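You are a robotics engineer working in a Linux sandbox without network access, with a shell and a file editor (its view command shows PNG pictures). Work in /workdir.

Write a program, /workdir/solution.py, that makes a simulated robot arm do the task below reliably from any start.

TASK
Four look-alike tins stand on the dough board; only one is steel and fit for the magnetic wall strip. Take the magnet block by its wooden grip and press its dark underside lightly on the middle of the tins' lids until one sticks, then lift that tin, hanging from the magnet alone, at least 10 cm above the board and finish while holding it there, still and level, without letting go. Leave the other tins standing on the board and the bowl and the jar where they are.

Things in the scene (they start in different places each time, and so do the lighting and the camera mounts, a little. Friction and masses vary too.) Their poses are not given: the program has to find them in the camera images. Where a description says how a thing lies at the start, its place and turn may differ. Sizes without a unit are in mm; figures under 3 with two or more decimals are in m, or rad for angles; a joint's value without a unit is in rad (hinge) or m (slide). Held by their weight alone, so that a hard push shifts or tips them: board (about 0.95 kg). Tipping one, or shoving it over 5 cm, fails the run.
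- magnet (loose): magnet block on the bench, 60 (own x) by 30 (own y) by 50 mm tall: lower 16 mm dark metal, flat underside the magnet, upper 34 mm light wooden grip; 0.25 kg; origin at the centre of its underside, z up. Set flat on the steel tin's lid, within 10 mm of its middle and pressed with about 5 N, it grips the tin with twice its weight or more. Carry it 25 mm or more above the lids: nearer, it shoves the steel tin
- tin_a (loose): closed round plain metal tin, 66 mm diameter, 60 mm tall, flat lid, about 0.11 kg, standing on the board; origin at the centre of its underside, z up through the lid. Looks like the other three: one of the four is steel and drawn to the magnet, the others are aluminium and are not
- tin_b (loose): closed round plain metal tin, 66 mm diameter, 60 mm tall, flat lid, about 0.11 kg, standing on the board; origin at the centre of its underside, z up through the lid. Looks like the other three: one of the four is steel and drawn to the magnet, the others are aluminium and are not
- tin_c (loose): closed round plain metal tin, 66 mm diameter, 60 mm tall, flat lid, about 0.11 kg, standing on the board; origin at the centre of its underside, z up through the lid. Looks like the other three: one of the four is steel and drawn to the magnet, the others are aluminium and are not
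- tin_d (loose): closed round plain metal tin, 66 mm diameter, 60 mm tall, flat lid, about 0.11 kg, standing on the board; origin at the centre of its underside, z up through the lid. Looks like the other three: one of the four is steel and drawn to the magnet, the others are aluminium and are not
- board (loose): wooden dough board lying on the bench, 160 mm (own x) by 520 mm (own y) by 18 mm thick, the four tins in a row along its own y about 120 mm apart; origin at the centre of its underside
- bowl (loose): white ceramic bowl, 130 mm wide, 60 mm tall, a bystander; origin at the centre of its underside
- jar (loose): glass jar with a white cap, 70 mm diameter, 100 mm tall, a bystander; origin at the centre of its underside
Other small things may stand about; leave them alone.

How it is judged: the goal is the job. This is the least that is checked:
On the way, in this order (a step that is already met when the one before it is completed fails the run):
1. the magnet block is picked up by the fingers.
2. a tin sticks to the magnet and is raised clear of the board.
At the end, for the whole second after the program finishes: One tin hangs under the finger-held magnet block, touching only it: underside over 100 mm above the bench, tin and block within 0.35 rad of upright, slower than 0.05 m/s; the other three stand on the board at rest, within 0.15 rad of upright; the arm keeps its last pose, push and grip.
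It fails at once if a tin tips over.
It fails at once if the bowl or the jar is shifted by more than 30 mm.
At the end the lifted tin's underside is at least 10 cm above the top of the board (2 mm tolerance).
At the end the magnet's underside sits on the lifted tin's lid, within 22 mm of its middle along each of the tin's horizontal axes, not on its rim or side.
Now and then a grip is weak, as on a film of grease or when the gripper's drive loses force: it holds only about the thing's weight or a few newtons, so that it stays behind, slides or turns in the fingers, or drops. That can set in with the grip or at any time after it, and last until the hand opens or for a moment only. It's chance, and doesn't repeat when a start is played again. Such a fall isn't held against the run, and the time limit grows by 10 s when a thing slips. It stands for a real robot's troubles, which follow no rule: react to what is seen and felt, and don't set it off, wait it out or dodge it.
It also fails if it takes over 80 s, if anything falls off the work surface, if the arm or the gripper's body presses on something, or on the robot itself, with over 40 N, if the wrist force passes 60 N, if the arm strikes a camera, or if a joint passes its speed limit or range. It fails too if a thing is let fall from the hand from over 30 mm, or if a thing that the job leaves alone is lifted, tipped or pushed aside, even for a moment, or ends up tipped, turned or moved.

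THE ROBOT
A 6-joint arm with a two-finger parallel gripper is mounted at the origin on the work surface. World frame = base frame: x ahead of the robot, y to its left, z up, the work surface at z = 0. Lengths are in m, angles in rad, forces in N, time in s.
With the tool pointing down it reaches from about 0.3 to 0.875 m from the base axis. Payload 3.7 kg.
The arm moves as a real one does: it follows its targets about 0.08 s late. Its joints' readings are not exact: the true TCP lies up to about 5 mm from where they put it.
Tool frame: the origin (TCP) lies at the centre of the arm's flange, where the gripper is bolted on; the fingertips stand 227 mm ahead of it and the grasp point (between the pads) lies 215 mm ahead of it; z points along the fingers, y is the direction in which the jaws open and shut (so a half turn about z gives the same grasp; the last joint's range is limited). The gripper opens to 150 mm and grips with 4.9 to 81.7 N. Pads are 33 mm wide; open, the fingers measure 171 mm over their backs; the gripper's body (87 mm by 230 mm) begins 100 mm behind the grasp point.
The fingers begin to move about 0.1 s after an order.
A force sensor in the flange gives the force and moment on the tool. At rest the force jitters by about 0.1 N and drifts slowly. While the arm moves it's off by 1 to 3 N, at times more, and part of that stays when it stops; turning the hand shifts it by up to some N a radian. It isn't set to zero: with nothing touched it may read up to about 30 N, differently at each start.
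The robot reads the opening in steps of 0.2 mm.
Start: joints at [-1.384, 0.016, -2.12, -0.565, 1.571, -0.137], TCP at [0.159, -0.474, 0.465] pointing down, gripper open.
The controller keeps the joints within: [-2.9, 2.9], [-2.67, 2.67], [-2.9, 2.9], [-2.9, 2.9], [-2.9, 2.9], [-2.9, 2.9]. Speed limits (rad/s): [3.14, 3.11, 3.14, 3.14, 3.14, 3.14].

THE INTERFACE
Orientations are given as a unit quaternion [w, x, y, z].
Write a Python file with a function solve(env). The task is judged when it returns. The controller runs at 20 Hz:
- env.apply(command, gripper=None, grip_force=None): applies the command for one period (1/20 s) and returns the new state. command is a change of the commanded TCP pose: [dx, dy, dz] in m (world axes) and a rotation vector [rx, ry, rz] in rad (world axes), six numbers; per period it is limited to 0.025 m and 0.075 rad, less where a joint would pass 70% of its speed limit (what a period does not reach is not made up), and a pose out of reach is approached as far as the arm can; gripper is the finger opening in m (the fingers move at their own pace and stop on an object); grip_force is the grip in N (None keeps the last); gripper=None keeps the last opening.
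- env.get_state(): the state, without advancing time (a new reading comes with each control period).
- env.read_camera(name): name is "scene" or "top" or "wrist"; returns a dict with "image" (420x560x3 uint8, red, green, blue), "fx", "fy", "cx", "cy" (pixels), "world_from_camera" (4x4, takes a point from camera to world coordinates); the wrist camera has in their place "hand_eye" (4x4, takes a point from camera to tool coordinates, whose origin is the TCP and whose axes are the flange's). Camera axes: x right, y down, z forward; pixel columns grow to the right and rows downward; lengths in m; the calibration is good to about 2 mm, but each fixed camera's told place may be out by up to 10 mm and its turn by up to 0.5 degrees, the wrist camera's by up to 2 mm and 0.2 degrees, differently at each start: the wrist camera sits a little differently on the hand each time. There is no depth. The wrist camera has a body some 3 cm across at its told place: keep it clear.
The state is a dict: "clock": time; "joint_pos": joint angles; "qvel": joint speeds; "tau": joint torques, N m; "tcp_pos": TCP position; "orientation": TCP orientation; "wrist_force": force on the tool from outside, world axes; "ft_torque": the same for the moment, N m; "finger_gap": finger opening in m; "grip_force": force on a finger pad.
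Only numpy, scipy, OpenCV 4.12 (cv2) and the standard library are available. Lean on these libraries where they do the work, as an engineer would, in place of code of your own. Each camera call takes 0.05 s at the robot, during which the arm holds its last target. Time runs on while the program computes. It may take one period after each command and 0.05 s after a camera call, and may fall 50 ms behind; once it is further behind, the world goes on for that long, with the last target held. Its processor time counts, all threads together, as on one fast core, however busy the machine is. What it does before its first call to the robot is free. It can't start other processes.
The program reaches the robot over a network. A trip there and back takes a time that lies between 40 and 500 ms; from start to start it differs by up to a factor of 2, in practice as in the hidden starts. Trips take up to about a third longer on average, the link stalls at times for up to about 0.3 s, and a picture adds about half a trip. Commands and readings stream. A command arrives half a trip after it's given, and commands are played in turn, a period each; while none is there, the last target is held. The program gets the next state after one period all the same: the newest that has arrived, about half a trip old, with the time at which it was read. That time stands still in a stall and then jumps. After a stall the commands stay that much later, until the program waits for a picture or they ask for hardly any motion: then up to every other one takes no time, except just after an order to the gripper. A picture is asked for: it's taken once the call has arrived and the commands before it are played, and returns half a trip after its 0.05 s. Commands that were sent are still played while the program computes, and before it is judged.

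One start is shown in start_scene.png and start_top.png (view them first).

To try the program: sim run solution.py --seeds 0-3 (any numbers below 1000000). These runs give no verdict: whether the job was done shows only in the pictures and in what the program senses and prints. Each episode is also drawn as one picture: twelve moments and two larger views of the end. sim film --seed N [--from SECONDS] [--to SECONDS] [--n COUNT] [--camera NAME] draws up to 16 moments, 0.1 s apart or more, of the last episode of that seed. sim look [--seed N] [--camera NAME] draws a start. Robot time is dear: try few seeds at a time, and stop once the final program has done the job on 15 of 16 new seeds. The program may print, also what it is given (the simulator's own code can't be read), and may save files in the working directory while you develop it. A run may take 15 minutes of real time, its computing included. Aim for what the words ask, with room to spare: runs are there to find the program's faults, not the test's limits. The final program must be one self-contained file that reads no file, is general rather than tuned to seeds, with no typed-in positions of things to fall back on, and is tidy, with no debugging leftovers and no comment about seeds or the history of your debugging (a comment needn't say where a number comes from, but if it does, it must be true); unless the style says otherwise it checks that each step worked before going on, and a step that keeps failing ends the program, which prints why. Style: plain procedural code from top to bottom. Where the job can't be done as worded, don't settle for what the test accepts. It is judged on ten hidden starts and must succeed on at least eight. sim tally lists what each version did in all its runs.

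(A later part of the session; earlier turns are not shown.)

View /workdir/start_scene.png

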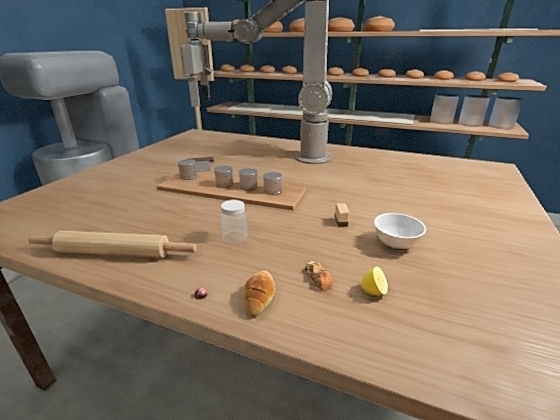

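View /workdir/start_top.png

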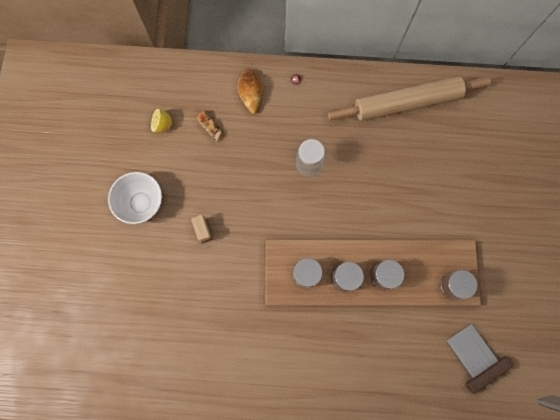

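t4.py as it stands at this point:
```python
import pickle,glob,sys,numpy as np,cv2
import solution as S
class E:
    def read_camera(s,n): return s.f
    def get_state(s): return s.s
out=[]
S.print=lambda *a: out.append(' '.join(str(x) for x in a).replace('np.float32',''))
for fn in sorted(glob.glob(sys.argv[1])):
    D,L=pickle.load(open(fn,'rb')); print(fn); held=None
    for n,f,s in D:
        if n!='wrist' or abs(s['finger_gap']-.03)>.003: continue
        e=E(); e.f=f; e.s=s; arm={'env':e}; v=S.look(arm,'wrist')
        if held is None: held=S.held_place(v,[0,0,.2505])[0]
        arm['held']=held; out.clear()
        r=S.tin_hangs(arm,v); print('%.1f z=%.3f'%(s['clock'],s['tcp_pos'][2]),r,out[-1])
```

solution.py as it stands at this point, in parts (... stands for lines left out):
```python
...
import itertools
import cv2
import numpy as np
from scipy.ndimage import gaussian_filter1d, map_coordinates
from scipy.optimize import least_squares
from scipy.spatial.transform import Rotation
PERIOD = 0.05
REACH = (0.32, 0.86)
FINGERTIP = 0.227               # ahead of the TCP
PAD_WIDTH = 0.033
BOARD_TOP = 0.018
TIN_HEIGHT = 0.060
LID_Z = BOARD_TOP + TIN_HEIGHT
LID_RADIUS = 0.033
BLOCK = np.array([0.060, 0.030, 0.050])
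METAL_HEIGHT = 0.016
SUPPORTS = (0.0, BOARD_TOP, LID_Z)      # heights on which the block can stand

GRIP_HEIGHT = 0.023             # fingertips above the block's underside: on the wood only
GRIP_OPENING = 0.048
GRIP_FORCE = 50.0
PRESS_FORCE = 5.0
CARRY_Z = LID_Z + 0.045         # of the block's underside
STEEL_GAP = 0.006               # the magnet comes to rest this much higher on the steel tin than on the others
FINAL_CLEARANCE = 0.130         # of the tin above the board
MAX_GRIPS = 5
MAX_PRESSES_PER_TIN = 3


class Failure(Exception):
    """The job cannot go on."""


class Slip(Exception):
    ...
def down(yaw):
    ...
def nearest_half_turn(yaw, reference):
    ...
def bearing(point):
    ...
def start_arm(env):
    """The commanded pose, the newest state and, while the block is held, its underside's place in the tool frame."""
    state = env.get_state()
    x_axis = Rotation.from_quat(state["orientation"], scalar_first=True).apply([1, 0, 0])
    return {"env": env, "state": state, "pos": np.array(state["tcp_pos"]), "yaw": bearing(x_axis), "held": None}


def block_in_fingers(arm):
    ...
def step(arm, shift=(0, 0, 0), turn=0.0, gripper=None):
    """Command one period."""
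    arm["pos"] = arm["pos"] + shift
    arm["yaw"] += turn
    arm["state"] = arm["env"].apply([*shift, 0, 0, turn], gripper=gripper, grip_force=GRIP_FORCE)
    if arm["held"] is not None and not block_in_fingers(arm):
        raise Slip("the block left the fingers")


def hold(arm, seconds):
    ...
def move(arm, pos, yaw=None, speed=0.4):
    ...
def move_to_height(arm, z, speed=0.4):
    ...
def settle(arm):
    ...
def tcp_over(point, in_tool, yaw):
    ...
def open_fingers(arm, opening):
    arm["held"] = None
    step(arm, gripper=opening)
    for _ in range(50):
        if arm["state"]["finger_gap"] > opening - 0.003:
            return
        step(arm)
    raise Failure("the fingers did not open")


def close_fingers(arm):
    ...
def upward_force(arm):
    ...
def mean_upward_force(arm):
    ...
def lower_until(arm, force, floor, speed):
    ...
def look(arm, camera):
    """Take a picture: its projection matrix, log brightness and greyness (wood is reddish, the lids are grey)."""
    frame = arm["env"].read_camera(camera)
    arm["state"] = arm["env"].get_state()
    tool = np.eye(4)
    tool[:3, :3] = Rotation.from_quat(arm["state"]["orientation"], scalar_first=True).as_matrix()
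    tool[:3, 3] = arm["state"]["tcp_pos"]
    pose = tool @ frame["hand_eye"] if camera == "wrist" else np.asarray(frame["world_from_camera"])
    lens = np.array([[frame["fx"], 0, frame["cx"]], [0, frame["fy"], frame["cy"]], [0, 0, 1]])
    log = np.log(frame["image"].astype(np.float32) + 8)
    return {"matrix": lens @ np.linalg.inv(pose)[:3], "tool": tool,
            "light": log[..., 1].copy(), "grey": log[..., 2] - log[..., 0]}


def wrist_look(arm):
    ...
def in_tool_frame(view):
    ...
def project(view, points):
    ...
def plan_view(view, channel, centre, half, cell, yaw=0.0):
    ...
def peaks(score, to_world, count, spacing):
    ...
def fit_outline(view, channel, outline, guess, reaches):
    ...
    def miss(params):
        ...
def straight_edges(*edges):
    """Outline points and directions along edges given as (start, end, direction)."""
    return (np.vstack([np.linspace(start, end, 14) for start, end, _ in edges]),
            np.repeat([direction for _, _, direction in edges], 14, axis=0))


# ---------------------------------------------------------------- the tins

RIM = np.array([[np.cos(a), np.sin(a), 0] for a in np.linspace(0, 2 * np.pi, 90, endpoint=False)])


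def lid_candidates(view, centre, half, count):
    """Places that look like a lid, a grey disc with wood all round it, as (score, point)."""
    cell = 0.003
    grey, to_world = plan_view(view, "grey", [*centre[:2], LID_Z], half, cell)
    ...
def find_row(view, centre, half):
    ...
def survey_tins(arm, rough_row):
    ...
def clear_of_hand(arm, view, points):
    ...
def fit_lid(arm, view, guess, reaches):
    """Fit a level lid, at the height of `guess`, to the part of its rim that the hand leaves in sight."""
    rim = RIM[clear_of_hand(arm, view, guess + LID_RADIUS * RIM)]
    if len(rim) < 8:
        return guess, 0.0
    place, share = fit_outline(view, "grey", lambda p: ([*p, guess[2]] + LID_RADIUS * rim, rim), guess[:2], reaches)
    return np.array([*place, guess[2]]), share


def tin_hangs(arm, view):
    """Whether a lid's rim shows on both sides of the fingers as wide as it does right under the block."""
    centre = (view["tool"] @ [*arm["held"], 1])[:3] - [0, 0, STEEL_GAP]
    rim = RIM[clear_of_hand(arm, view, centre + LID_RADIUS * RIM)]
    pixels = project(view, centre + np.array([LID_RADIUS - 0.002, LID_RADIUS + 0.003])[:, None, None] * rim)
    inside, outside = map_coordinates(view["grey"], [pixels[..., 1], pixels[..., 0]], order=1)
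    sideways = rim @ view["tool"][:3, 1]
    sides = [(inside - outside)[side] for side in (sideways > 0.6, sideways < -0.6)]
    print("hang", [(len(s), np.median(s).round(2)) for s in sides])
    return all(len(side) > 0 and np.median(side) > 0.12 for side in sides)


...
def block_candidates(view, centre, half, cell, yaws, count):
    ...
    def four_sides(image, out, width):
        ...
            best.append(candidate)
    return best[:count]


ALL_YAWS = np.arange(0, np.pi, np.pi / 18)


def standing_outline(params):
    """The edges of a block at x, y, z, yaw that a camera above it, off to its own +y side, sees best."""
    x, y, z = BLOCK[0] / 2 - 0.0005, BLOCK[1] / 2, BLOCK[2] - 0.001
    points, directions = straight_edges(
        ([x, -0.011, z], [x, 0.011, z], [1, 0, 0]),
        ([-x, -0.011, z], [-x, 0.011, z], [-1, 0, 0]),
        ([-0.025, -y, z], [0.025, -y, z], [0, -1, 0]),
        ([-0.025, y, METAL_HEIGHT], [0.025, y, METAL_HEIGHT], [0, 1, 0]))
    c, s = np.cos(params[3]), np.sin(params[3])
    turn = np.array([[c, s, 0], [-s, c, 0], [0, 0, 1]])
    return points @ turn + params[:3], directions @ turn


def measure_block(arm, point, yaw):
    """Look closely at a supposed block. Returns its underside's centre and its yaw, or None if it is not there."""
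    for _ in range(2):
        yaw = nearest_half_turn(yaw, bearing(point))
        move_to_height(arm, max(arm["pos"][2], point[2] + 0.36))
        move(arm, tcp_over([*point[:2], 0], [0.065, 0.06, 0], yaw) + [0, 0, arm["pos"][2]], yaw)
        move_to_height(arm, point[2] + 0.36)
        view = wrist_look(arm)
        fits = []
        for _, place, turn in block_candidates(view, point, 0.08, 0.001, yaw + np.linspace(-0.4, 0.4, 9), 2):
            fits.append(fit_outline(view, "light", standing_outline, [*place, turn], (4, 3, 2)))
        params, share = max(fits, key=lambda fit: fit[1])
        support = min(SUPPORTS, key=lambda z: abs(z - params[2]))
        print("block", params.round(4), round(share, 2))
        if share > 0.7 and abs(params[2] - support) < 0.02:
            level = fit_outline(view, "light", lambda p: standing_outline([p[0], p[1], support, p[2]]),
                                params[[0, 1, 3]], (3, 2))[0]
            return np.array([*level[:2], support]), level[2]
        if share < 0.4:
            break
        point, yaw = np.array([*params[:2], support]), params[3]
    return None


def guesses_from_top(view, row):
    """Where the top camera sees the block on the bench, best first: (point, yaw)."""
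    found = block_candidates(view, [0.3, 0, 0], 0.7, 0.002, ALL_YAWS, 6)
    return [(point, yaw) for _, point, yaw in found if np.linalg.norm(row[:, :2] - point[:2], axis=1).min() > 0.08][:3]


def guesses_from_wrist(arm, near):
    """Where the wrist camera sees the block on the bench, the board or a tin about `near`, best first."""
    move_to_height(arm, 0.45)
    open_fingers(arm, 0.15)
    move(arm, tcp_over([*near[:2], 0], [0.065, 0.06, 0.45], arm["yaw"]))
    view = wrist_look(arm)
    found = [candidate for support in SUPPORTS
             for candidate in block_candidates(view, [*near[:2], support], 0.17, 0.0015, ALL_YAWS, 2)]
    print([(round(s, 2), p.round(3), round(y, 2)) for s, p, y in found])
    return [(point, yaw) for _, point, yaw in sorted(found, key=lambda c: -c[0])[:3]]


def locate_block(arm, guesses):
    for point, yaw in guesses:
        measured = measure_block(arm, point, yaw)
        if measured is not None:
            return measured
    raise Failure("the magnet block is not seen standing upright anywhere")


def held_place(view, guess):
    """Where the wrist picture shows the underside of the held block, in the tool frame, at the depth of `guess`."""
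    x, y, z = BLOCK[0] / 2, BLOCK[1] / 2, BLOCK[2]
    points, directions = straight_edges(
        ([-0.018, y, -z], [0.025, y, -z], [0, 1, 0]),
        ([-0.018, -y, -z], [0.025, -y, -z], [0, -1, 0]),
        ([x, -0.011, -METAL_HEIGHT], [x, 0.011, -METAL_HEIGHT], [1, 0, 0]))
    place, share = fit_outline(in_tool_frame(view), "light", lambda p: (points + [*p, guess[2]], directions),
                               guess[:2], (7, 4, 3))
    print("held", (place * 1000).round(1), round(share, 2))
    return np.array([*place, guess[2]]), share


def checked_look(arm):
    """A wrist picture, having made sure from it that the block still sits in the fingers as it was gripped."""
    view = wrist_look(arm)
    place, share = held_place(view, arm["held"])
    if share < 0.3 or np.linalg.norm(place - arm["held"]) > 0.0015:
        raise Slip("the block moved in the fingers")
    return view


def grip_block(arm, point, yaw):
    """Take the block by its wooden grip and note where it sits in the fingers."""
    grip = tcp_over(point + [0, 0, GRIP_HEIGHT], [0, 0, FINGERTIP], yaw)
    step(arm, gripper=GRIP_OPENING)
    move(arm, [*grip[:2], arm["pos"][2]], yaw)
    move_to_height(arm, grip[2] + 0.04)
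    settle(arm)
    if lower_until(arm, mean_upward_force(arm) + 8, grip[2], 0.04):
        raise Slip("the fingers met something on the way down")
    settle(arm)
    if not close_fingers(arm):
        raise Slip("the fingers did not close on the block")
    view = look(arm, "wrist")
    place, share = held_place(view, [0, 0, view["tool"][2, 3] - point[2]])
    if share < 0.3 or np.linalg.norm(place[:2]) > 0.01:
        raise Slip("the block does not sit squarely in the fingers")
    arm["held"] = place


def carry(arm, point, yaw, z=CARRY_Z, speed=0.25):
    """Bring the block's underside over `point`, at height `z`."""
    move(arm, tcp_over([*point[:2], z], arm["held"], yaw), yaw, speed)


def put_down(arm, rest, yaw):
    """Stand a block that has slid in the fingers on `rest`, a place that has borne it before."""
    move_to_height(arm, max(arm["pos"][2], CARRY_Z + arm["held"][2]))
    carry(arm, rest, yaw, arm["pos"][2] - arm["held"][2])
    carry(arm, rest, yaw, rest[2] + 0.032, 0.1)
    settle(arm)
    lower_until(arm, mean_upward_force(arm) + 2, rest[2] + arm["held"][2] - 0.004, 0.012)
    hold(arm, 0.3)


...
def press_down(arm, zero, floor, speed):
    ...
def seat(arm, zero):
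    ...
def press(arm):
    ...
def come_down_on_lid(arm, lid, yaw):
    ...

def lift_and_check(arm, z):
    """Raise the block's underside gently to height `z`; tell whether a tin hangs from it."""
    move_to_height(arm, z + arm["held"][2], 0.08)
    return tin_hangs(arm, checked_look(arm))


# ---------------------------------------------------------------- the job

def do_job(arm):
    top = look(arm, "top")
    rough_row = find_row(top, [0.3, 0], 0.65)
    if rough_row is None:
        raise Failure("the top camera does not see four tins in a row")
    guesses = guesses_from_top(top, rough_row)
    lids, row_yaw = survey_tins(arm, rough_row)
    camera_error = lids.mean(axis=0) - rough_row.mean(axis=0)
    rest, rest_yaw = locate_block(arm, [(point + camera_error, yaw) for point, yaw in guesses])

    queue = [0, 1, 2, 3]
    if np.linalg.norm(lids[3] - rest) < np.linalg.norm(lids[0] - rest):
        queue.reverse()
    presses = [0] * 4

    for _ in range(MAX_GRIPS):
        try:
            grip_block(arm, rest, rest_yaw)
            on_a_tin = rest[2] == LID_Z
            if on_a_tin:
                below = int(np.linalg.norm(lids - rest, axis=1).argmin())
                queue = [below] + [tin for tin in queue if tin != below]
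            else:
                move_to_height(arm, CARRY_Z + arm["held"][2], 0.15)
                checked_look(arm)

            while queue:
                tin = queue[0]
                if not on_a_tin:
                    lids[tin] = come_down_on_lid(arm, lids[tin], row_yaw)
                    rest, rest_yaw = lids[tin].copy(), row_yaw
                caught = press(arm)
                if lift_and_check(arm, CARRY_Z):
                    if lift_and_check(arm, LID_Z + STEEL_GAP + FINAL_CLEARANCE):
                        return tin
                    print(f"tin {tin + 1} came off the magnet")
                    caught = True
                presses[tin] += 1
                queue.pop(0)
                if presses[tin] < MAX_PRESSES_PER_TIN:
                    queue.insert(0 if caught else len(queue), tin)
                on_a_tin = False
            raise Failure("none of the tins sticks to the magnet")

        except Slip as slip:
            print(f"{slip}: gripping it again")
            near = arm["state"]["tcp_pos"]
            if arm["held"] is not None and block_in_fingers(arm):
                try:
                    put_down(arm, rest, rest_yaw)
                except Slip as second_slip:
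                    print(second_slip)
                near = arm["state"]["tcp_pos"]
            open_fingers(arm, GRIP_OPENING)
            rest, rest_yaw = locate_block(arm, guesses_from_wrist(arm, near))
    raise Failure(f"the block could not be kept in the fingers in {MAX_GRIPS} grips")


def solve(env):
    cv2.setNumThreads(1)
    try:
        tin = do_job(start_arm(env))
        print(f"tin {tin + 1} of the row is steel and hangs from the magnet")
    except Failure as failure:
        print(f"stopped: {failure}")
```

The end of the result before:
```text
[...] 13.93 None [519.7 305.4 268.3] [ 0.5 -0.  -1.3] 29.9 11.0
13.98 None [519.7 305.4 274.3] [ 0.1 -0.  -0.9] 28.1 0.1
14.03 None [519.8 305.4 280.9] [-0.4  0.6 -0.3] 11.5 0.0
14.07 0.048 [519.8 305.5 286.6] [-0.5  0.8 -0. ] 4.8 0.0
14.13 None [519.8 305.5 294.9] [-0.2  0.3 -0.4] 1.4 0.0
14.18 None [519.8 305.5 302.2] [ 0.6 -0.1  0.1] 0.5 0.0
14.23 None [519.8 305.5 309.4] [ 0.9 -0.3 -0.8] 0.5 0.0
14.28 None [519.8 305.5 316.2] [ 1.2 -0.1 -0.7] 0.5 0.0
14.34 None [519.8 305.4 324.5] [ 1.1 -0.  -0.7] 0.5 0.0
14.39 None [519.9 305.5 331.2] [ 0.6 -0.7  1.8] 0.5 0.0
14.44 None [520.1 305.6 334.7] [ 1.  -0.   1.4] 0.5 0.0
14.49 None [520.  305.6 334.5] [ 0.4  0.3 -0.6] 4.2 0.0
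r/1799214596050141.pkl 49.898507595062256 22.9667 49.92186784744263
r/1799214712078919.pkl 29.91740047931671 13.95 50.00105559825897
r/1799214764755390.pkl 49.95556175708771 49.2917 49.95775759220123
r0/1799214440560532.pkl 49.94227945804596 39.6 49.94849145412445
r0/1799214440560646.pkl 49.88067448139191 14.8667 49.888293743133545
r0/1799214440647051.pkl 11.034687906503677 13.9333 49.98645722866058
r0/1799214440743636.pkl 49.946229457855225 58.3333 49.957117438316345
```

```bash
cd /workdir; python3 - <<'E'
import pickle,numpy as np,glob
np.set_printoptions(precision=1,suppress=True,linewidth=200)
D,L=pickle.load(open('r/1799214712078919.pkl','rb'))
last=0
for c,g,s in L:
    if abs(s['grip_force']-last)>1 or 26.5<s['clock']<29: print(round(s['clock'],2),g,s['tcp_pos']*1000,s['wrist_force'],round(s['finger_gap']*1000,1),round(s['grip_force'],1)); last=s['grip_force']
E
python3 t4.py r/1799214712078919.pkl >/dev/null; cat > t5.py <<'E'
exec(open('t4.py').read().replace("r=S.tin_hangs(arm,v)","r=S.held_place(v,held)[1]"))
E
python3 t5.py r/1799214712078919.pkl
```

```text
10.72 None [541.1 310.  250.3] [-0.5  0.6 -8.2] 29.9 49.9
11.26 None [541.1 310.  250.5] [-0.2 -0.1 -8.5] 29.9 35.7
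11.31 None [541.1 310.  250.5] [-0.3 -0.1 -8.2] 29.9 30.5
21.05 None [567.  -93.4 337.6] [-0.1  0.  -9.6] 29.9 50.0
26.57 None [566.  -94.  340.7] [-0.5 -2.4 -8.8] 29.9 50.0
26.59 None [566.  -94.  340.6] [-0.5 -2.1 -8.6] 29.9 50.0
26.63 None [566.  -94.  340.4] [-0.6 -2.2 -8.6] 29.9 50.0
26.72 None [566.  -94.  340.4] [-0.7 -2.4 -8.5] 29.9 50.0
26.77 None [566.  -94.  340.3] [-0.6 -2.3 -8.5] 29.9 50.0
26.82 None [566.  -94.  340.1] [-0.8 -2.3 -8.2] 29.9 50.0
26.88 None [566. -94. 340.] [-0.8 -2.4 -8.2] 29.9 50.0
26.93 None [566.  -94.  339.8] [-0.8 -2.2 -8.2] 29.9 50.0
26.98 None [566.  -94.  339.6] [-1.  -2.3 -8.4] 29.9 50.0
27.02 None [566.  -94.  339.4] [-0.6 -2.2 -8.2] 29.9 50.0
27.07 None [566.  -94.  339.3] [-0.6 -1.9 -7.9] 29.9 50.0
27.12 None [566.  -94.  339.1] [-0.6 -1.7 -7.8] 29.9 50.0
27.18 None [566.1 -94.  338.9] [-0.4 -1.5 -7.2] 29.9 50.0
27.23 None [566.1 -94.  338.8] [-0.  -1.2 -6.7] 29.9 50.0
27.25 None [566.1 -94.  338.8] [-0.3 -1.3 -6.6] 29.9 50.0
27.32 None [566.1 -94.  338.5] [-0.4 -1.5 -7.1] 29.9 50.0
27.38 None [566.1 -94.  338.2] [-0.7 -1.4 -7.8] 29.9 50.0
27.43 None [566.  -94.  337.9] [-0.2 -1.5 -7. ] 29.9 50.0
27.48 None [566.1 -94.  337.7] [-0.2 -1.4 -6.4] 29.9 50.0
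27.52 None [566.1 -94.  337.6] [-0.4 -1.5 -5.7] 29.9 50.0
27.57 None [566.1 -94.  337.5] [-0.7 -1.4 -5. ] 29.9 50.0
27.62 None [566.1 -94.  337.4] [-1.2 -1.  -4.1] 29.9 50.0
27.67 None [566.1 -94.  337.3] [-1.4 -0.6 -3. ] 29.9 50.0
27.72 None [566.1 -94.  337.1] [-1.8 -0.4 -1.8] 29.9 50.0
27.77 None [566.1 -94.  337. ] [-2.  -0.5 -1.4] 29.9 50.0
27.82 None [566.1 -94.  337. ] [-2.  -0.4 -1.2] 29.9 50.0
27.87 None [566.1 -94.  337. ] [-1.8 -0.4 -1.2] 29.9 50.0
27.9 None [566.1 -94.  337. ] [-1.9 -0.7 -1.2] 29.9 50.0
27.98 None [566.1 -94.  336.9] [-1.7 -0.5 -0.7] 29.9 50.0
28.02 None [566.1 -94.  336.9] [-1.8 -0.3 -0.6] 29.9 50.0
28.07 None [566.1 -94.  336.9] [-2.  -0.2  0.1] 29.9 50.0
28.12 None [566.1 -94.  336.8] [-2.2 -0.3  0.4] 29.9 50.0
28.16 None [566.1 -94.  336.8] [-2.6 -0.3  0.7] 29.9 50.0
28.21 None [566.1 -94.  336.8] [-2.7 -0.1  1.5] 29.9 50.0
28.27 None [566.1 -94.  336.7] [-3.3 -0.2  2.1] 29.9 50.0
28.32 None [566.1 -94.  336.7] [-3.1 -0.1  2.1] 29.9 50.0
28.36 None [566.1 -94.  336.7] [-3.2  0.1  2. ] 29.9 50.0
28.36 None [566.1 -94.  336.7] [-3.2  0.1  2. ] 29.9 50.0
28.47 None [566.1 -94.  336.7] [-3.  -0.2  1.7] 29.9 50.0
28.52 None [566.1 -94.  336.7] [-2.8 -0.1  1.9] 29.9 50.0
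28.57 None [566.1 -94.  336.7] [-3.  -0.1  1.9] 29.9 50.0
28.62 None [566.1 -94.  336.7] [-2.8  0.1  1.7] 29.9 50.0
28.68 None [566.1 -94.  336.7] [-3.  -0.1  2.1] 29.9 50.0
28.73 None [566.1 -94.  336.7] [-2.9  0.   2.1] 29.9 50.0
28.74 None [566.1 -94.  336.7] [-2.8  0.1  2.1] 29.9 50.0
28.78 None [566.1 -94.  336.7] [-2.8 -0.   1.9] 29.9 50.0
28.86 None [566.1 -94.  336.7] [-2.8 -0.1  1.9] 29.9 50.0
28.89 None [566.1 -94.  336.7] [-2.7 -0.   1.8] 29.9 50.0
28.97 None [566.1 -94.  336.7] [-2.  -0.3  1.8] 29.9 50.0
r/1799214712078919.pkl
11.2 z=0.250 0.6428571428571429 held [ 0.2 -1.2] 0.64
15.6 z=0.374 0.6666666666666666 held [-0.2 -0.4] 0.67
23.3 z=0.370 0.5952380952380952 held [ 0.1 -0.4] 0.6
24.2 z=0.374 0.6190476190476191 held [ 0.2 -0.5] 0.62
31.6 z=0.370 0.6190476190476191 held [ 0.1 -0.4] 0.62
33.0 z=0.369 0.5952380952380952 held [ 0.1 -0.5] 0.6
33.9 z=0.375 0.5476190476190477 held [ 0.1 -0.4] 0.55
35.3 z=0.374 0.5952380952380952 held [-0.2 -0.4] 0.6
36.6 z=0.374 0.5952380952380952 held [ 0.2 -0.5] 0.6
44.8 z=0.370 0.5952380952380952 held [ 0.1 -0.6] 0.6
46.4 z=0.369 0.6428571428571429 held [ 0.1 -0.5] 0.64
48.1 z=0.368 0.5714285714285714 held [ 0.1 -0.5] 0.57
50.0 z=0.369 0.6190476190476191 held [ 0.1 -0.4] 0.62
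51.9 z=0.369 0.6190476190476191 held [ 0.1 -0.5] 0.62
```

```bash
cd /workdir; python3 - <<'E'
s=open('solution.py').read()
def rep(a,b):
    global s
    assert s.count(a)==1,a
    s=s.replace(a,b)
def between(a,b,new):
    global s
    i=s.index(a); j=s.index(b,i); s=s[:i]+new+s[j:]
rep('''PRESS_FORCE = 5.0
''','''LIGHT_PRESS = 5.0               # on every lid
FIRM_PRESS = 14.0               # on a lid that catches the magnet: its hold grows with the press
''')
rep('''    return {"env": env, "state": state, "pos": np.array(state["tcp_pos"]), "yaw": bearing(x_axis), "held": None}
''','''    return {"env": env, "state": state, "pos": np.array(state["tcp_pos"]), "yaw": bearing(x_axis),
            "held": None, "firm": False}
''')
rep('''    """The commanded pose, the newest state and, while the block is held, its underside's place in the tool frame."""
''','''    """The arm's record: the newest state, the commanded pose, the held block's underside in the tool frame
    ("held") and whether the grip has kept its force ("firm")."""
''')
rep('''    """Command one period."""''','''    """Command one period, and feel whether the grip on the block is still good."""''')
rep('''        raise Slip("the block left the fingers")
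''','''        raise Slip("the block left the fingers")
    if arm["firm"] and arm["state"]["grip_force"] < 0.8 * GRIP_FORCE:
        raise Slip("the grip lost its force")
''')
rep('''    arm["held"] = None
    step''','''    arm["held"], arm["firm"] = None, False
    step''')
rep('''"tool": tool,
''','''"eye": pose[:3, 3], "tool": tool,
''')
rep('''def tin_hangs(''','''def tin_stands(arm, view, lid):
    """Whether the lid is still seen where it stood."""
    found, share = fit_lid(arm, view, lid, (5, 3))
    print("stands", round(np.linalg.norm(found - lid) * 1000, 1), round(share, 2))
    return share > 0.7 and np.linalg.norm(found - lid) < 0.002


def tin_hangs(''')
between("def measure_block","def guesses_from_top",'''def sight_block(arm, point, yaw, ahead):
    """Fit the block, taken to stand at the height of `point`, in one close picture from `ahead` along its length.

    Returns its x, y and yaw, the share of its outline that was found, and the camera's place.
    """
    move(arm, tcp_over(point, [0.065 - ahead, 0.06, 0.375], yaw), yaw)
    view = wrist_look(arm)
    fits = [fit_outline(view, "light", lambda p: standing_outline(p, point[2]), [*place[:2], turn], (4, 3, 2))
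            for _, place, turn in block_candidates(view, point, 0.08, 0.001, yaw + np.linspace(-0.4, 0.4, 9), 2)]
    return *max(fits, key=lambda fit: fit[1]), view["eye"]


def measure_block(arm, point, yaw):
    """Measure a supposed block from two places. Returns its underside's centre and its yaw, or None."""
    for _ in range(2):
        yaw = nearest_half_turn(yaw, bearing(point))
        first, first_share, first_eye = sight_block(arm, point, yaw, 0.02)
        print("first", first.round(4), round(first_share, 2))
        if first_share < 0.4:
            return None
        point, yaw = np.array([*first[:2], point[2]]), first[2]
        second, second_share, second_eye = sight_block(arm, point, yaw, -0.025)

        # The two rays through the middle of the block's top meet at its true height.
        rays = np.array([[*fit[:2], point[2] + BLOCK[2]] - eye for fit, eye in ((first, first_eye), (second, second_eye))])
        lengths = np.linalg.lstsq(np.c_[rays[0], -rays[1]], second_eye - first_eye, rcond=None)[0]
        base = second_eye + lengths[1] * rays[1] - [0, 0, BLOCK[2]]
        support = min(SUPPORTS, key=lambda z: abs(z - base[2]))
        print("block", second.round(4), round(second_share, 2), round(base[2] * 1000, 1))
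        if min(first_share, second_share) > 0.55 and support == point[2] and abs(base[2] - support) < 0.025:
            return np.array([*(first[:2] + second[:2]) / 2, support]), (first[2] + second[2]) / 2
        point = np.array([*second[:2], support])
    return None


''')
rep('''def standing_outline(params):
    """The edges of a block at x, y, z, yaw that''','''def standing_outline(params, support):
    """The edges of a block at x, y, yaw that''')
rep("np.cos(params[3]), np.sin(params[3])","np.cos(params[2]), np.sin(params[2])")
rep("points @ turn + params[:3]","points @ turn + [*params[:2], support]")
rep('''    move_to_height(arm, 0.45)
    open_fingers(arm, 0.15)
    move(arm, tcp_over([*near[:2], 0], [0.065, 0.06, 0.45], arm["yaw"]))
''','''    step(arm, gripper=GRIP_OPENING)
    move_to_height(arm, 0.45)
    move(arm, tcp_over([*near[:2], 0], [0.085, 0.06, 0.45], arm["yaw"]))
''')
rep("    step(arm, gripper=GRIP_OPENING)\n    move_to_height(arm, 0.45)","    move_to_height(arm, 0.45)")
between("def held_place","def checked_look",'''def held_place(view, guess):
    """Where the wrist picture shows the underside of the held block, in the tool frame, at the depth of `guess`."""
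    x, y, z = BLOCK[0] / 2, BLOCK[1] / 2 - 0.0006, BLOCK[2]     # the wood's edges are rounded
    points, directions = straight_edges(
        ([-0.018, y, -z], [0.025, y, -z], [0, 1, 0]),
        ([-0.018, -y, -z], [0.025, -y, -z], [0, -1, 0]),
        ([x, -0.011, -METAL_HEIGHT], [x, 0.011, -METAL_HEIGHT], [1, 0, 0]))
    place, share = fit_outline(in_tool_frame(view), "light", lambda p: (points + [*p, guess[2]], directions),
                               guess[:2], (8, 4, 3))
    print("held", (place * 1000).round(1), round(share, 2))
    return np.array([*place, guess[2]]), share


''')
rep('''    if share < 0.3 or np.linalg.norm(place - arm["held"]) > 0.0015:''','''    if share < 0.3 or np.any(abs(place - arm["held"])[:2] > [0.001, 0.002]):''')
between("def grip_block","def carry",'''def reach_for_block(arm, point, yaw):
    """Bring the open fingers down on either side of the block's wooden grip."""
    grip = tcp_over(point + [0, 0, GRIP_HEIGHT], [0, 0, FINGERTIP], yaw)
    step(arm, gripper=GRIP_OPENING)
    move(arm, [*grip[:2], arm["pos"][2]], yaw)
    move_to_height(arm, grip[2] + 0.04)
    settle(arm)
    if lower_until(arm, mean_upward_force(arm) + 8, grip[2], 0.04):
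        raise Slip("the fingers met something on the way down")


def grip_block(arm, support):
    """Close on the block that stands between the fingers, and note where it sits in them."""
    move_to_height(arm, support + GRIP_HEIGHT + FINGERTIP, 0.05)
    settle(arm)
    if not close_fingers(arm):
        raise Slip("the fingers did not close on the block")
    view = look(arm, "wrist")
    place, share = held_place(view, [0, 0, view["tool"][2, 3] - support])
    if share < 0.3 or np.linalg.norm(place[:2]) > 0.008:
        raise Slip("the block does not sit squarely in the fingers")
    arm["held"], arm["firm"] = place, True


''')
between("def put_down","# ---------------------------------------------------------------- the job",'''def put_down(arm, rest):
    """Stand a badly gripped block on `rest`, gently, since it may hang lower than it was gripped.

    Returns whether it stayed between the fingers.
    """
    arm["firm"] = False
    on_rest = tcp_over(rest, arm["held"], arm["yaw"])
    try:
        if np.linalg.norm((on_rest - arm["pos"])[:2]) > 0.005:
            move_to_height(arm, max(arm["pos"][2], CARRY_Z + arm["held"][2]), 0.1)
            move(arm, [*on_rest[:2], arm["pos"][2]], speed=0.25)
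        move_to_height(arm, min(arm["pos"][2], on_rest[2] + 0.034), 0.12)
        hold(arm, 0.4)
        lower_until(arm, mean_upward_force(arm) + 2, on_rest[2] - 0.001, 0.01)
        hold(arm, 0.3)
    except Slip:
        return False
    return True


# ---------------------------------------------------------------- pressing

def centre_on_lid(arm, lid, yaw):
    """Carry the block over the lid that was last seen at `lid`. Returns the lid's centre as measured from there."""
    for _ in range(4):
        carry(arm, lid, yaw)
        found, share = fit_lid(arm, checked_look(arm), lid, (12, 5, 3))
        print("lid", found.round(4), round(np.linalg.norm(found - lid) * 1000, 1), round(share, 2))
        if share > 0.7 and np.linalg.norm(found - lid) < 0.005:
            return found
        if share <= 0.7:
            move(arm, tcp_over(lid, [0.085, 0, arm["pos"][2] - LID_Z], yaw), speed=0.25)
            score, found = lid_candidates(wrist_look(arm), lid, 0.055, 1)[0]
            if score < 0.1:
                break
        lid = found
    raise Failure("a tin's lid is not seen where it stood")


def press_with(arm, zero, force):
    """Creep down until the block presses with about `force`, stopping early to allow for the link's delay."""
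    floor = LID_Z + arm["held"][2] - 0.012
    stop = zero + force - 3.0
    while upward_force(arm) < zero + force - 1.0:
        if not lower_until(arm, stop, floor, 0.002):
            raise Slip("the block gave way in the fingers or met no lid")
        hold(arm, 0.3)
        stop = upward_force(arm) + 0.5


def rub(arm, zero):
    """Move the block in a small spiral under a light push, so that a tin caught off centre slides to the middle."""
    phase = np.linspace(0, 1, 61)
    spiral = 0.0025 * np.sin(np.pi * phase) * np.exp(6j * np.pi * phase)
    for shift in np.diff(spiral):
        excess = upward_force(arm) - zero - LIGHT_PRESS
        step(arm, [shift.real, shift.imag, np.clip(2e-5 * excess, -1e-4, 5e-5)])
    hold(arm, 0.3)


def press_on_lid(arm, lid, yaw):
    """Lower the block on the lid's middle and press. Returns whether the lid caught the magnet, as steel does."""
    on_lid = LID_Z + arm["held"][2]
    carry(arm, lid, yaw, LID_Z + 0.028)
    carry(arm, lid, yaw, LID_Z + 0.015, 0.04)
    settle(arm)
    zero = mean_upward_force(arm)
    if lower_until(arm, zero + 2, on_lid + 0.001, 0.005):
        hold(arm, 0.3)
    press_with(arm, zero, LIGHT_PRESS)
    height = arm["state"]["tcp_pos"][2] - on_lid
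    print("press", round(height * 1000, 1), round(upward_force(arm) - zero, 1))
    if height < STEEL_GAP / 2:
        return False
    if height > STEEL_GAP + 0.0015:
        rub(arm, zero)
    press_with(arm, zero, FIRM_PRESS)
    print("seated", round((arm["state"]["tcp_pos"][2] - on_lid) * 1000, 1), round(upward_force(arm) - zero, 1))
    return True


def lift_tin(arm, lid):
    """Lift the block off the lid and, unless the tin stays behind, on to the final height. Tell whether it hangs."""
    move_to_height(arm, CARRY_Z + arm["held"][2], 0.07)
    if tin_stands(arm, checked_look(arm), lid):
        return False
    move_to_height(arm, LID_Z + STEEL_GAP + FINAL_CLEARANCE + arm["held"][2], 0.08)
    hangs = tin_hangs(arm, checked_look(arm))
    step(arm)
    return hangs


''')
between("    rest, rest_yaw = locate_block(arm, [(point + cam","def solve",'''    guesses = [(point + camera_error, yaw) for point, yaw in guesses]

    queue, presses = None, [0] * len(lids)
    between_fingers = False
    for _ in range(MAX_GRIPS):
        try:
            # Grip the block; `rest` is where it can be put down again.
            if not between_fingers:
                rest, yaw = locate_block(arm, guesses or guesses_from_wrist(arm, arm["state"]["tcp_pos"]))
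                guesses = None
                reach_for_block(arm, rest, yaw)
            grip_block(arm, rest[2])
            by_distance = list(np.argsort(np.linalg.norm(lids - rest, axis=1)))
            if queue is None:
                queue = by_distance

            if rest[2] == LID_Z:
                # It stands on a tin, which may already cling to it: make sure of the hold before lifting.
                press_with(arm, mean_upward_force(arm), FIRM_PRESS)
                if lift_tin(arm, lids[by_distance[0]]):
                    return
            else:
                move_to_height(arm, CARRY_Z + arm["held"][2], 0.15)
                checked_look(arm)

            # Try the tins in turn; one that caught the magnet but did not come up is tried again first.
            while queue:
                tin = queue[0]
                rest = lids[tin] = centre_on_lid(arm, lids[tin], row_yaw)
                caught = press_on_lid(arm, rest, row_yaw)
                if lift_tin(arm, rest):
                    return
                presses[tin] += 1
                queue.pop(0)
                if presses[tin] < MAX_PRESSES_PER_TIN:
                    queue.insert(0 if caught and presses[tin] == 1 else len(queue), tin)
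            raise Failure("none of the tins sticks to the magnet")

        except Slip as slip:
            print(f"{slip}: gripping the block again")
            between_fingers = arm["held"] is not None and block_in_fingers(arm) and put_down(arm, rest)
            open_fingers(arm, GRIP_OPENING)
    raise Failure(f"the block could not be kept in the fingers in {MAX_GRIPS} grips")


''')
rep('''        tin = do_job(start_arm(env))
        print(f"tin {tin + 1} of the row is steel and hangs from the magnet")''','''        do_job(start_arm(env))
        print("done: the steel tin hangs from the magnet")''')
open('solution.py','w').write(s)
E
cat > t5.py <<'E'
exec(open('t4.py').read().replace("r=S.tin_hangs(arm,v); print('%.1f z=%.3f'%(s['clock'],s['tcp_pos'][2]),r,out[-1])","R=[S.held_place(v,held+d) for d in ([0,0,0],[.004,0,0],[-.004,0,0],[0,.003,0],[0,-.003,0])]; print(np.round([1000*(r[0]-held)[:2] for r in R],1).tolist(),round(R[0][1],2))"))
E
python3 t5.py 'r0/*' | awk 'NR%2'
```

```text
r0/1799214440560532.pkl
[[-0.2, -0.1], [-0.2, -0.1], [-0.2, -0.1], [-0.2, -0.1], [-0.2, -0.1]] 0.64
[[-0.1, -0.2], [-0.1, -0.2], [-0.1, -0.2], [-0.1, -0.2], [-0.1, -0.2]] 0.79
[[-0.2, -0.2], [8.9, -0.2], [-0.1, -0.3], [-0.2, -0.2], [-0.1, -0.2]] 0.79
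[[-0.2, -0.2], [-0.2, -0.2], [-0.2, -0.2], [-0.2, -0.2], [-0.2, -0.2]] 0.76
[[-0.2, -0.2], [-0.1, -0.2], [-0.1, -0.2], [-0.1, -0.2], [-0.2, -0.1]] 0.74
[[-0.2, -0.2], [-0.2, -0.2], [-0.2, -0.2], [-0.2, -0.2], [-0.2, -0.2]] 0.76
[[-0.2, -0.2], [-0.2, -0.2], [-0.2, -0.2], [-0.2, -0.2], [-0.2, -0.2]] 0.76
[[-0.2, -0.2], [-0.2, -0.2], [-0.1, -0.2], [-0.1, -0.2], [-0.2, -0.2]] 0.76
r0/1799214440560646.pkl
[[-0.1, -0.2], [-0.1, -0.2], [-0.0, -0.1], [-0.0, -0.2], [-0.1, -0.2]] 0.64
[[-0.4, 0.1], [-0.4, 0.2], [-0.4, 0.2], [-0.4, 0.1], [-0.4, 0.2]] 0.71
[[-0.4, 0.1], [-0.5, 0.0], [-0.4, 0.1], [-0.5, 0.0], [-0.5, 0.1]] 0.71
[[-0.4, 0.2], [-0.4, 0.2], [-0.4, 0.2], [-0.4, 0.2], [-0.5, 0.2]] 0.74
[[-0.4, 0.1], [-0.4, 0.1], [-0.4, 0.1], [-0.4, 0.1], [-0.4, 0.1]] 0.71
[[-0.4, 0.2], [-0.4, 0.1], [-0.4, 0.1], [-0.4, 0.1], [-0.4, 0.1]] 0.69
[[-0.4, 0.2], [-0.4, 0.1], [-0.4, 0.1], [-0.4, 0.1], [-0.4, 0.1]] 0.67
[[-0.4, -0.1], [-0.4, -0.0], [-0.4, -0.0], [-0.5, -0.0], [-0.4, -0.0]] 0.69
r0/1799214440647051.pkl
[[-0.1, 0.0], [-0.1, 0.0], [-0.1, 0.0], [-0.1, 0.0], [-0.1, 0.0]] 0.74
[[-0.2, 0.0], [-0.2, 0.0], [-0.2, 0.0], [-0.2, 0.0], [-0.2, 0.0]] 0.74
[[-0.2, -0.3], [-0.2, -0.2], [-0.2, -0.2], [-0.2, -0.2], [-0.3, -0.2]] 0.64
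[[-0.2, -0.5], [-0.2, -0.6], [-0.3, -0.5], [-0.2, -0.5], [-0.3, -0.5]] 0.55
[[-0.2, -0.0], [-0.2, -0.0], [-0.3, -0.1], [-0.2, -0.0], [-0.3, -0.0]] 0.71
[[-0.2, -0.0], [-0.2, -0.0], [-0.3, -0.0], [-0.2, 0.0], [-0.3, -0.3]] 0.6
[[-0.2, -0.1], [-0.2, -0.2], [-0.2, -0.1], [-0.2, -0.0], [-0.3, -0.2]] 0.67
[[0.0, 0.0], [-0.0, 0.0], [0.0, 0.0], [-0.0, 0.0], [-0.0, 0.0]] 0.67
[[-0.3, 0.1], [-0.3, 0.1], [-0.3, 0.1], [-0.3, 0.1], [-0.3, 0.1]] 0.6
[[-0.2, 0.1], [-0.2, 0.1], [-0.2, 0.1], [-0.2, 0.0], [-0.2, 0.1]] 0.64
[[-0.2, 0.1], [-0.3, 0.1], [-0.3, 0.1], [-0.3, 0.1], [-0.3, 0.1]] 0.62
[[-0.2, -0.0], [-0.3, -0.0], [-0.3, -0.0], [-0.3, -0.0], [-0.3, -0.0]] 0.62
[[-0.1, 0.1], [9.0, -0.0], [-0.1, 0.1], [-0.1, 0.2], [-0.1, 0.1]] 0.57
[[-0.2, -0.1], [-0.2, -0.1], [-0.2, -0.1], [-0.2, -0.0], [-0.2, -0.1]] 0.64
[[-0.2, -0.3], [9.1, -0.4], [-0.2, -0.3], [-0.2, -0.3], [-0.2, -0.3]] 0.79
```

```bash
cd /workdir; python3 - <<'E'
s=open('solution.py').read()
def rep(a,b):
    global s
    assert s.count(a)==1,a
    s=s.replace(a,b)
def between(a,b,new):
    global s
    i=s.index(a); j=s.index(b,i); s=s[:i]+new+s[j:]
rep("(8, 4, 3)","(6, 4, 3)")
s=s.replace("share < 0.3 or","share < 0.4 or")
between("def lift_tin","# ---------------------------------------------------------------- the job",'''def lift_tin(arm, lid):
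    """Lift the block off the lid and, unless the tin stays behind, on to the final height.

    Returns what the tin does: "stands", "hangs" or "came off".
    """
    move_to_height(arm, CARRY_Z + arm["held"][2], 0.07)
    if tin_stands(arm, checked_look(arm), lid):
        return "stands"
    move_to_height(arm, LID_Z + STEEL_GAP + FINAL_CLEARANCE + arm["held"][2], 0.08)
    hangs = tin_hangs(arm, checked_look(arm))
    step(arm)       # feels the grip once more
    return "hangs" if hangs else "came off"


''')
between("    queue, presses = None","        except Slip as slip",'''    if np.linalg.norm(lids[-1] - guesses[0][0]) < np.linalg.norm(lids[0] - guesses[0][0]):
        lids = lids[::-1]
    signs, presses = [UNTRIED] * len(lids), [0] * len(lids)
    between_fingers = False

    for _ in range(MAX_GRIPS):
        try:
            # Grip the block; `rest` is where it can be put down again.
            if not between_fingers:
                rest, yaw = locate_block(arm, guesses or guesses_from_wrist(arm))
                guesses = None
                reach_for_block(arm, rest, yaw)
            grip_block(arm, rest[2])

            if rest[2] == LID_Z:
                # It stands on a tin, which may already cling to it: make sure of the hold before lifting.
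                tin = np.linalg.norm(lids - rest, axis=1).argmin()
                press_with(arm, mean_upward_force(arm), FIRM_PRESS)
                outcome = lift_tin(arm, lids[tin])
                if outcome == "hangs":
                    return
                signs[tin] = CAME_OFF if outcome == "came off" else max(signs[tin], DOUBTFUL)
            else:
                move_to_height(arm, CARRY_Z + arm["held"][2], 0.15)
                checked_look(arm)

            # Try the tins, the likeliest first.
            while min(presses) < MAX_PRESSES_PER_TIN:
                tin = min((i for i in range(len(lids)) if presses[i] < MAX_PRESSES_PER_TIN),
                          key=lambda i: (signs[i], presses[i]))
                rest = lids[tin] = centre_on_lid(arm, lids[tin], row_yaw)
                caught = press_on_lid(arm, rest, row_yaw)
                outcome = lift_tin(arm, rest)
                if outcome == "hangs":
                    return
                signs[tin] = CAME_OFF if outcome == "came off" else DOUBTFUL if caught else NO_PULL
                presses[tin] += 1
            raise Failure("none of the tins sticks to the magnet")

''')
rep('''MAX_PRESSES_PER_TIN = 3
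''','''MAX_PRESSES_PER_TIN = 2
CAME_OFF, UNTRIED, DOUBTFUL, NO_PULL = range(4)     # what is known of a tin, the likeliest to be steel first
''')
rep('''def guesses_from_wrist(arm, near):
    """Where the wrist camera sees the block on the bench, the board or a tin about `near`, best first."""
''','''def guesses_from_wrist(arm):
    """Where the wrist camera sees the block below the hand, on the bench, the board or a tin, best first."""
    near = arm["state"]["tcp_pos"]
''')
open('solution.py','w').write(s)
E
cat solution.py wrap.py > dev.py; rm -rf r1; mv r r1; mkdir r; sim run dev.py --seeds 2-5
```

```text
seed 2: ran (27.36 s, 0.67 s of it while the program computed)
  peaks (forces smoothed over 0.04 s; joint_speed as a share of its limit): {'wrist_N': 12.31, 'joint_speed': 0.29}
  printed:
      5.9 first [0.5413 0.3103 0.509 ] 0.93
      7.2 block [0.5404 0.31   0.511 ] 0.84 -5.7
     11.7 held [ 0.7 -1. ] 0.76
     13.7 held [ 0.6 -1.1] 0.67
     16.8 held [ 0.4 -0.8] 0.71
     16.8 lid [ 0.5685 -0.0928  0.078 ] 1.3 0.94
     20.7 press 6.1 9.1
     21.5 seated 5.7 13.8
     23.2 held [ 0.3 -0.8] 0.76
     23.2 stands 6.0 0.77
     25.5 held [ 0.3 -0.9] 0.67
     25.5 hang [(2, np.float32(0.24)), (13, np.float32(0.4))]
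     25.6 done: the steel tin hangs from the magnet
     26.0 /workdir/r/1799215072120636.pkl
seed 3: ran (28.0 s, 0.64 s of it while the program computed)
  peaks (forces smoothed over 0.04 s; joint_speed as a share of its limit): {'wrist_N': 12.01, 'joint_speed': 0.3}
  printed:
      6.2 first [0.5203 0.3051 0.2282] 0.89
      7.6 block [0.5195 0.3054 0.2247] 0.75 -4.6
     12.6 held [ 0.1 -1.4] 0.76
     14.6 held [ 0.1 -1.6] 0.69
     17.1 held [-0.1 -1.4] 0.67
     17.1 lid [0.5052 0.0605 0.078 ] 2.6 0.9
     20.9 press 6.6 8.5
     21.8 seated 6.0 13.8
     23.5 held [-0.1 -1.9] 0.55
     23.5 stands 3.0 0.23
     26.1 held [-0.1 -1.9] 0.5
     26.1 hang [(3, np.float32(0.29)), (12, np.float32(0.34))]
     26.1 done: the steel tin hangs from the magnet
     26.6 /workdir/r/1799215072273314.pkl
seed 4: ran (38.36 s, 0.63 s of it while the program computed)
  peaks (forces smoothed over 0.04 s; joint_speed as a share of its limit): {'wrist_N': 13.0, 'joint_speed': 0.32}
  printed:
      6.4 first [ 0.4674  0.2777 -0.318 ] 0.7
      7.8 block [ 0.4661  0.2781 -0.2927] 0.68 -8.9
     12.6 held [ 1.1 -1.2] 0.76
     14.7 held [ 0.9 -1. ] 0.86
     16.6 held [ 0.9 -0.6] 0.52
     16.6 lid [0.6299 0.1843 0.078 ] 3.0 0.97
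     22.6 press -0.3 7.2
     24.5 held [ 0.9 -0.6] 0.67
     24.5 stands 0.4 1.0
     26.4 held [ 0.9 -0.9] 0.76
     26.4 lid [0.6052 0.0493 0.078 ] 2.2 1.0
     30.3 press 6.3 8.9
     32.0 seated 5.6 13.2
     33.8 held [ 0.8 -1.1] 0.79
     33.8 stands 5.7 0.87
     36.5 held [ 0.8 -1.1] 0.69
     36.5 hang [(3, np.float32(0.32)), (13, np.float32(0.32))]
     36.5 done: the steel tin hangs from the magnet
     36.9 /workdir/r/1799215072096069.pkl
seed 5: ran (57.48 s, 0.61 s of it while the program computed)
  peaks (forces smoothed over 0.04 s; joint_speed as a share of its limit): {'wrist_N': 13.46, 'joint_speed': 0.3}
  printed:
      6.4 first [0.4529 0.3791 0.6625] 0.93
      7.7 block [0.4517 0.3785 0.6593] 0.93 -9.1
     12.6 held [ 0.5 -0.7] 0.83
     14.6 held [ 0.5 -0.7] 0.79
     17.9 held [ 0.4 -0.7] 0.79
     17.9 lid [0.6801 0.0375 0.078 ] 1.5 0.97
     23.8 press -0.3 6.8
     25.5 held [ 0.4 -0.7] 0.83
     25.5 stands 0.0 0.97
     27.2 held [ 0.4 -0.7] 0.71
     27.2 lid [ 0.6155 -0.0508  0.078 ] 1.8 0.97
     33.0 press -0.2 7.7
     34.9 held [ 0.4 -0.7] 0.76
     34.9 stands 0.2 0.94
     36.5 held [ 0.4 -0.9] 0.67
     36.5 lid [ 0.531  -0.1344  0.078 ] 0.9 0.97
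     42.5 press -0.1 7.8
     44.3 held [ 0.4 -0.8] 0.69
     44.3 stands 0.2 0.97
     46.0 held [ 0.3 -0.8] 0.71
     46.0 lid [ 0.4631 -0.2417  0.078 ] 2.1 0.97
     49.8 press 6.5 9.7
     51.3 seated 5.7 15.4
     53.0 held [ 0.3 -0.8] 0.74
     53.0 stands 5.9 0.81
     55.6 held [ 0.3 -0.8] 0.67
     55.6 hang [(2, np.float32(0.32)), (13, np.float32(0.39))]
     55.7 done: the steel tin hangs from the magnet
     56.1 /workdir/r/1799215072329335.pkl
seed 2 drawn, picture: /workdir/pics/film_17_2.png
seed 3 drawn, picture: /workdir/pics/film_17_3.png
seed 4 drawn, picture: /workdir/pics/film_17_4.png
seed 5 drawn, picture: /workdir/pics/film_17_5.png
4 run
```

```bash
cd /workdir; python3 - <<'E'
s=open('solution.py').read()
def rep(a,b):
    global s
    assert s.count(a)==1,a
    s=s.replace(a,b)
rep('''        base = second_eye + lengths[1] * rays[1] - [0, 0, BLOCK[2]]
        support = min(SUPPORTS, key=lambda z: abs(z - base[2]))
        print("block", second.round(4), round(second_share, 2), round(base[2] * 1000, 1))
        if min(first_share, second_share) > 0.55 and support == point[2] and abs(base[2] - support) < 0.025:
''','''        height = second_eye[2] + lengths[1] * rays[1, 2] - BLOCK[2] - arm["height_error"]
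        support = min(SUPPORTS, key=lambda z: abs(z - height))
        print("block", second.round(4), round(second_share, 2), round(height * 1000, 1))
        if min(first_share, second_share) > 0.55 and support == point[2] and abs(height - support) < 0.025:
            if support == 0:
                arm["height_error"] += height
''')
rep('''"held": None, "firm": False}''','''"held": None, "firm": False, "height_error": 0.0}''')
rep('''    ("held") and whether the grip has kept its force ("firm")."""''','''    ("held"), whether the grip has kept its force ("firm") and how high the wrist camera put the block when it
    stood on the bench ("height_error")."""''')
rep("2 * np.pi, 90,","2 * np.pi, 180,")
rep("if len(rim) < 8:","if len(rim) < 16:")
rep('''    return all(len(side) > 0 and np.median(side) > 0.12 for side in sides)''','''    contrasts = [np.median(side) for side in sides if len(side)]
    return bool(contrasts) and min(contrasts) > 0.12''')
open('solution.py','w').write(s)
E
cat > inj.py <<'E'

def HOOK(r,c,g,f):
    st=r.__dict__.setdefault('inj',{'n':0,'on':False,'done':False,'k':0})
    if not st['done'] and len(r.D)>=PIC:
        st['n']+=1
        if st['n']>TICK: st['on']=True; st['done']=True; print('INJECT',KIND)
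    if st['on']:
        st['k']+=1
        if g is not None and g>0: st['on']=False
        elif KIND=='weak': f=20
        elif KIND=='drop': g=0.033 if st['k']<=5 else 0.0
    return g,f
E
mk(){ (cat solution.py wrap.py inj.py; echo "KIND='$2';PIC=$3;TICK=$4") > inj_$1.py; }
mk a drop 6 8; mk b drop 9 0; mk c drop 10 18; mk d weak 10 12
for k in a b c d; do (sim run inj_$k.py --seeds 4 > out_$k.txt 2>&1); echo == $k; grep -v -e ' held' out_$k.txt; done
```

```text
== a
seed 4: ran (32.55 s, 0.72 s of it while the program computed)
  peaks (forces smoothed over 0.04 s; joint_speed as a share of its limit): {'wrist_N': 32.67, 'joint_speed': 0.32}
  printed:
      6.3 first [ 0.4668  0.2777 -0.3174] 0.75
      7.7 block [ 0.466   0.2782 -0.2893] 0.68 -5.5
     15.1 INJECT drop
     15.5 the grip lost its force: gripping the block again
     19.0 [(0.63, array([0.55 , 0.277, 0.   ]), np.float64(2.97)), (0.53, array([0.579, 0.011, 0.   ]), np.float64(2.27)), (0.59, array([0.656, 0.039, 0.018]), np.float64(0.87)), (0.54, array([0.586, 0.017, 0.018]), np.float64(2.27)), (0.58, array([0.661, 0.068, 0.078]), np.float64(2.44)), (0.48, array([0.414, 0.091, 0.078]), np.float64(1.4))]
     20.6 first [ 0.5475  0.2824 -0.1465] 0.71
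     21.9 block [ 0.5426  0.2833 -0.1199] 0.73 -27.6
     23.3 first [ 0.5466  0.283  -0.1404] 0.71
     24.7 block [ 0.5429  0.2836 -0.1333] 0.62 -24.2
     30.6 stopped: the arm did not reach [0.545 0.283 0.25 ]
     31.1 /workdir/r/1799215168821157.pkl
seed 4 drawn, picture: /workdir/pics/film_18_4.png
1 run
== b
seed 4: ran (37.18 s, 0.74 s of it while the program computed)
  peaks (forces smoothed over 0.04 s; joint_speed as a share of its limit): {'wrist_N': 9.12, 'joint_speed': 0.32}
  printed:
      6.3 first [ 0.4671  0.2778 -0.3275] 0.7
      7.7 block [ 0.466   0.2781 -0.2957] 0.7 -7.1
     16.6 lid [0.6298 0.1843 0.078 ] 2.9 0.97
     22.5 press -0.3 7.1
     24.4 stands 0.4 1.0
     26.2 lid [0.6051 0.0493 0.078 ] 2.2 1.0
     26.2 INJECT drop
     26.6 the grip lost its force: gripping the block again
     30.2 [(0.61, array([ 0.61 , -0.129,  0.   ]), np.float64(2.27)), (0.59, array([ 0.666, -0.095,  0.   ]), np.float64(2.44)), (0.6, array([ 0.606, -0.133,  0.018]), np.float64(2.27)), (0.58, array([ 0.663, -0.102,  0.018]), np.float64(2.44)), (0.58, array([0.74 , 0.006, 0.078]), np.float64(2.79)), (0.57, array([ 0.677, -0.085,  0.078]), np.float64(2.44))]
     32.3 first [ 0.596  -0.1879 -1.2077] 0.14
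     33.6 first [ 0.5961 -0.1933 -1.286 ] 0.2
     35.3 first [ 0.6699 -0.1583 -1.0418] 0.04
     35.3 stopped: the magnet block is not seen standing upright anywhere
     35.8 /workdir/r/1799215196752503.pkl
seed 4 drawn, picture: /workdir/pics/film_19_4.png
1 run
== c
seed 4: ran (57.71 s, 0.73 s of it while the program computed)
  peaks (forces smoothed over 0.04 s; joint_speed as a share of its limit): {'wrist_N': 15.08, 'joint_speed': 0.32}
  printed:
      6.4 first [ 0.4671  0.2778 -0.3125] 0.73
      7.8 block [ 0.4661  0.2782 -0.2978] 0.77 -6.6
     16.6 lid [0.6299 0.1844 0.078 ] 3.0 0.97
     22.6 press -0.3 7.2
     24.5 stands 0.5 1.0
     26.4 lid [0.6053 0.0494 0.078 ] 2.4 0.94
     30.3 press 6.3 8.8
     32.3 seated 5.5 15.3
     34.2 stands 5.6 0.89
     35.1 INJECT drop
     35.5 the grip lost its force: gripping the block again
     38.8 [(0.61, array([ 0.609, -0.131,  0.   ]), np.float64(2.27)), (0.59, array([ 0.666, -0.096,  0.   ]), np.float64(2.44)), (0.6, array([ 0.605, -0.134,  0.018]), np.float64(2.27)), (0.58, array([ 0.663, -0.103,  0.018]), np.float64(2.44)), (0.61, array([0.585, 0.054, 0.078]), np.float64(2.79)), (0.58, array([0.739, 0.008, 0.078]), np.float64(2.79))]
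     40.9 first [ 0.5973 -0.1916 -1.1906] 0.14
     42.9 first [ 0.5857  0.0535 -0.2866] 0.89
     44.3 block [ 0.5851  0.0543 -0.2751] 0.89 79.7
     53.2 stands 1.5 0.05
     55.8 hang [(3, np.float32(0.3)), (22, np.float32(0.22))]
     55.9 done: the steel tin hangs from the magnet
     56.3 /workdir/r/1799215227211572.pkl
seed 4 drawn, picture: /workdir/pics/film_20_4.png
1 run
== d
seed 4: ran (51.15 s, 0.55 s of it while the program computed)
  peaks (forces smoothed over 0.04 s; joint_speed as a share of its limit): {'wrist_N': 16.97, 'joint_speed': 0.32}
  printed:
      6.4 first [ 0.4671  0.2777 -0.3268] 0.66
      7.7 block [ 0.466   0.2781 -0.2935] 0.7 -7.3
     16.6 lid [0.6298 0.1842 0.078 ] 2.9 0.9
     22.6 press -0.3 7.2
     24.4 stands 0.3 1.0
     26.3 lid [0.6052 0.0494 0.078 ] 2.3 0.98
     30.1 press 6.4 8.2
     31.8 seated 5.5 15.3
     33.7 stands 5.6 0.9
     34.3 INJECT weak
     34.8 the grip lost its force: gripping the block again
     46.5 stands 3.5 0.84
     49.3 hang [(7, np.float32(0.34)), (28, np.float32(0.36))]
     49.3 done: the steel tin hangs from the magnet
     49.7 /workdir/r/1799215280677504.pkl
seed 4 drawn, picture: /workdir/pics/film_21_4.png
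1 run
```

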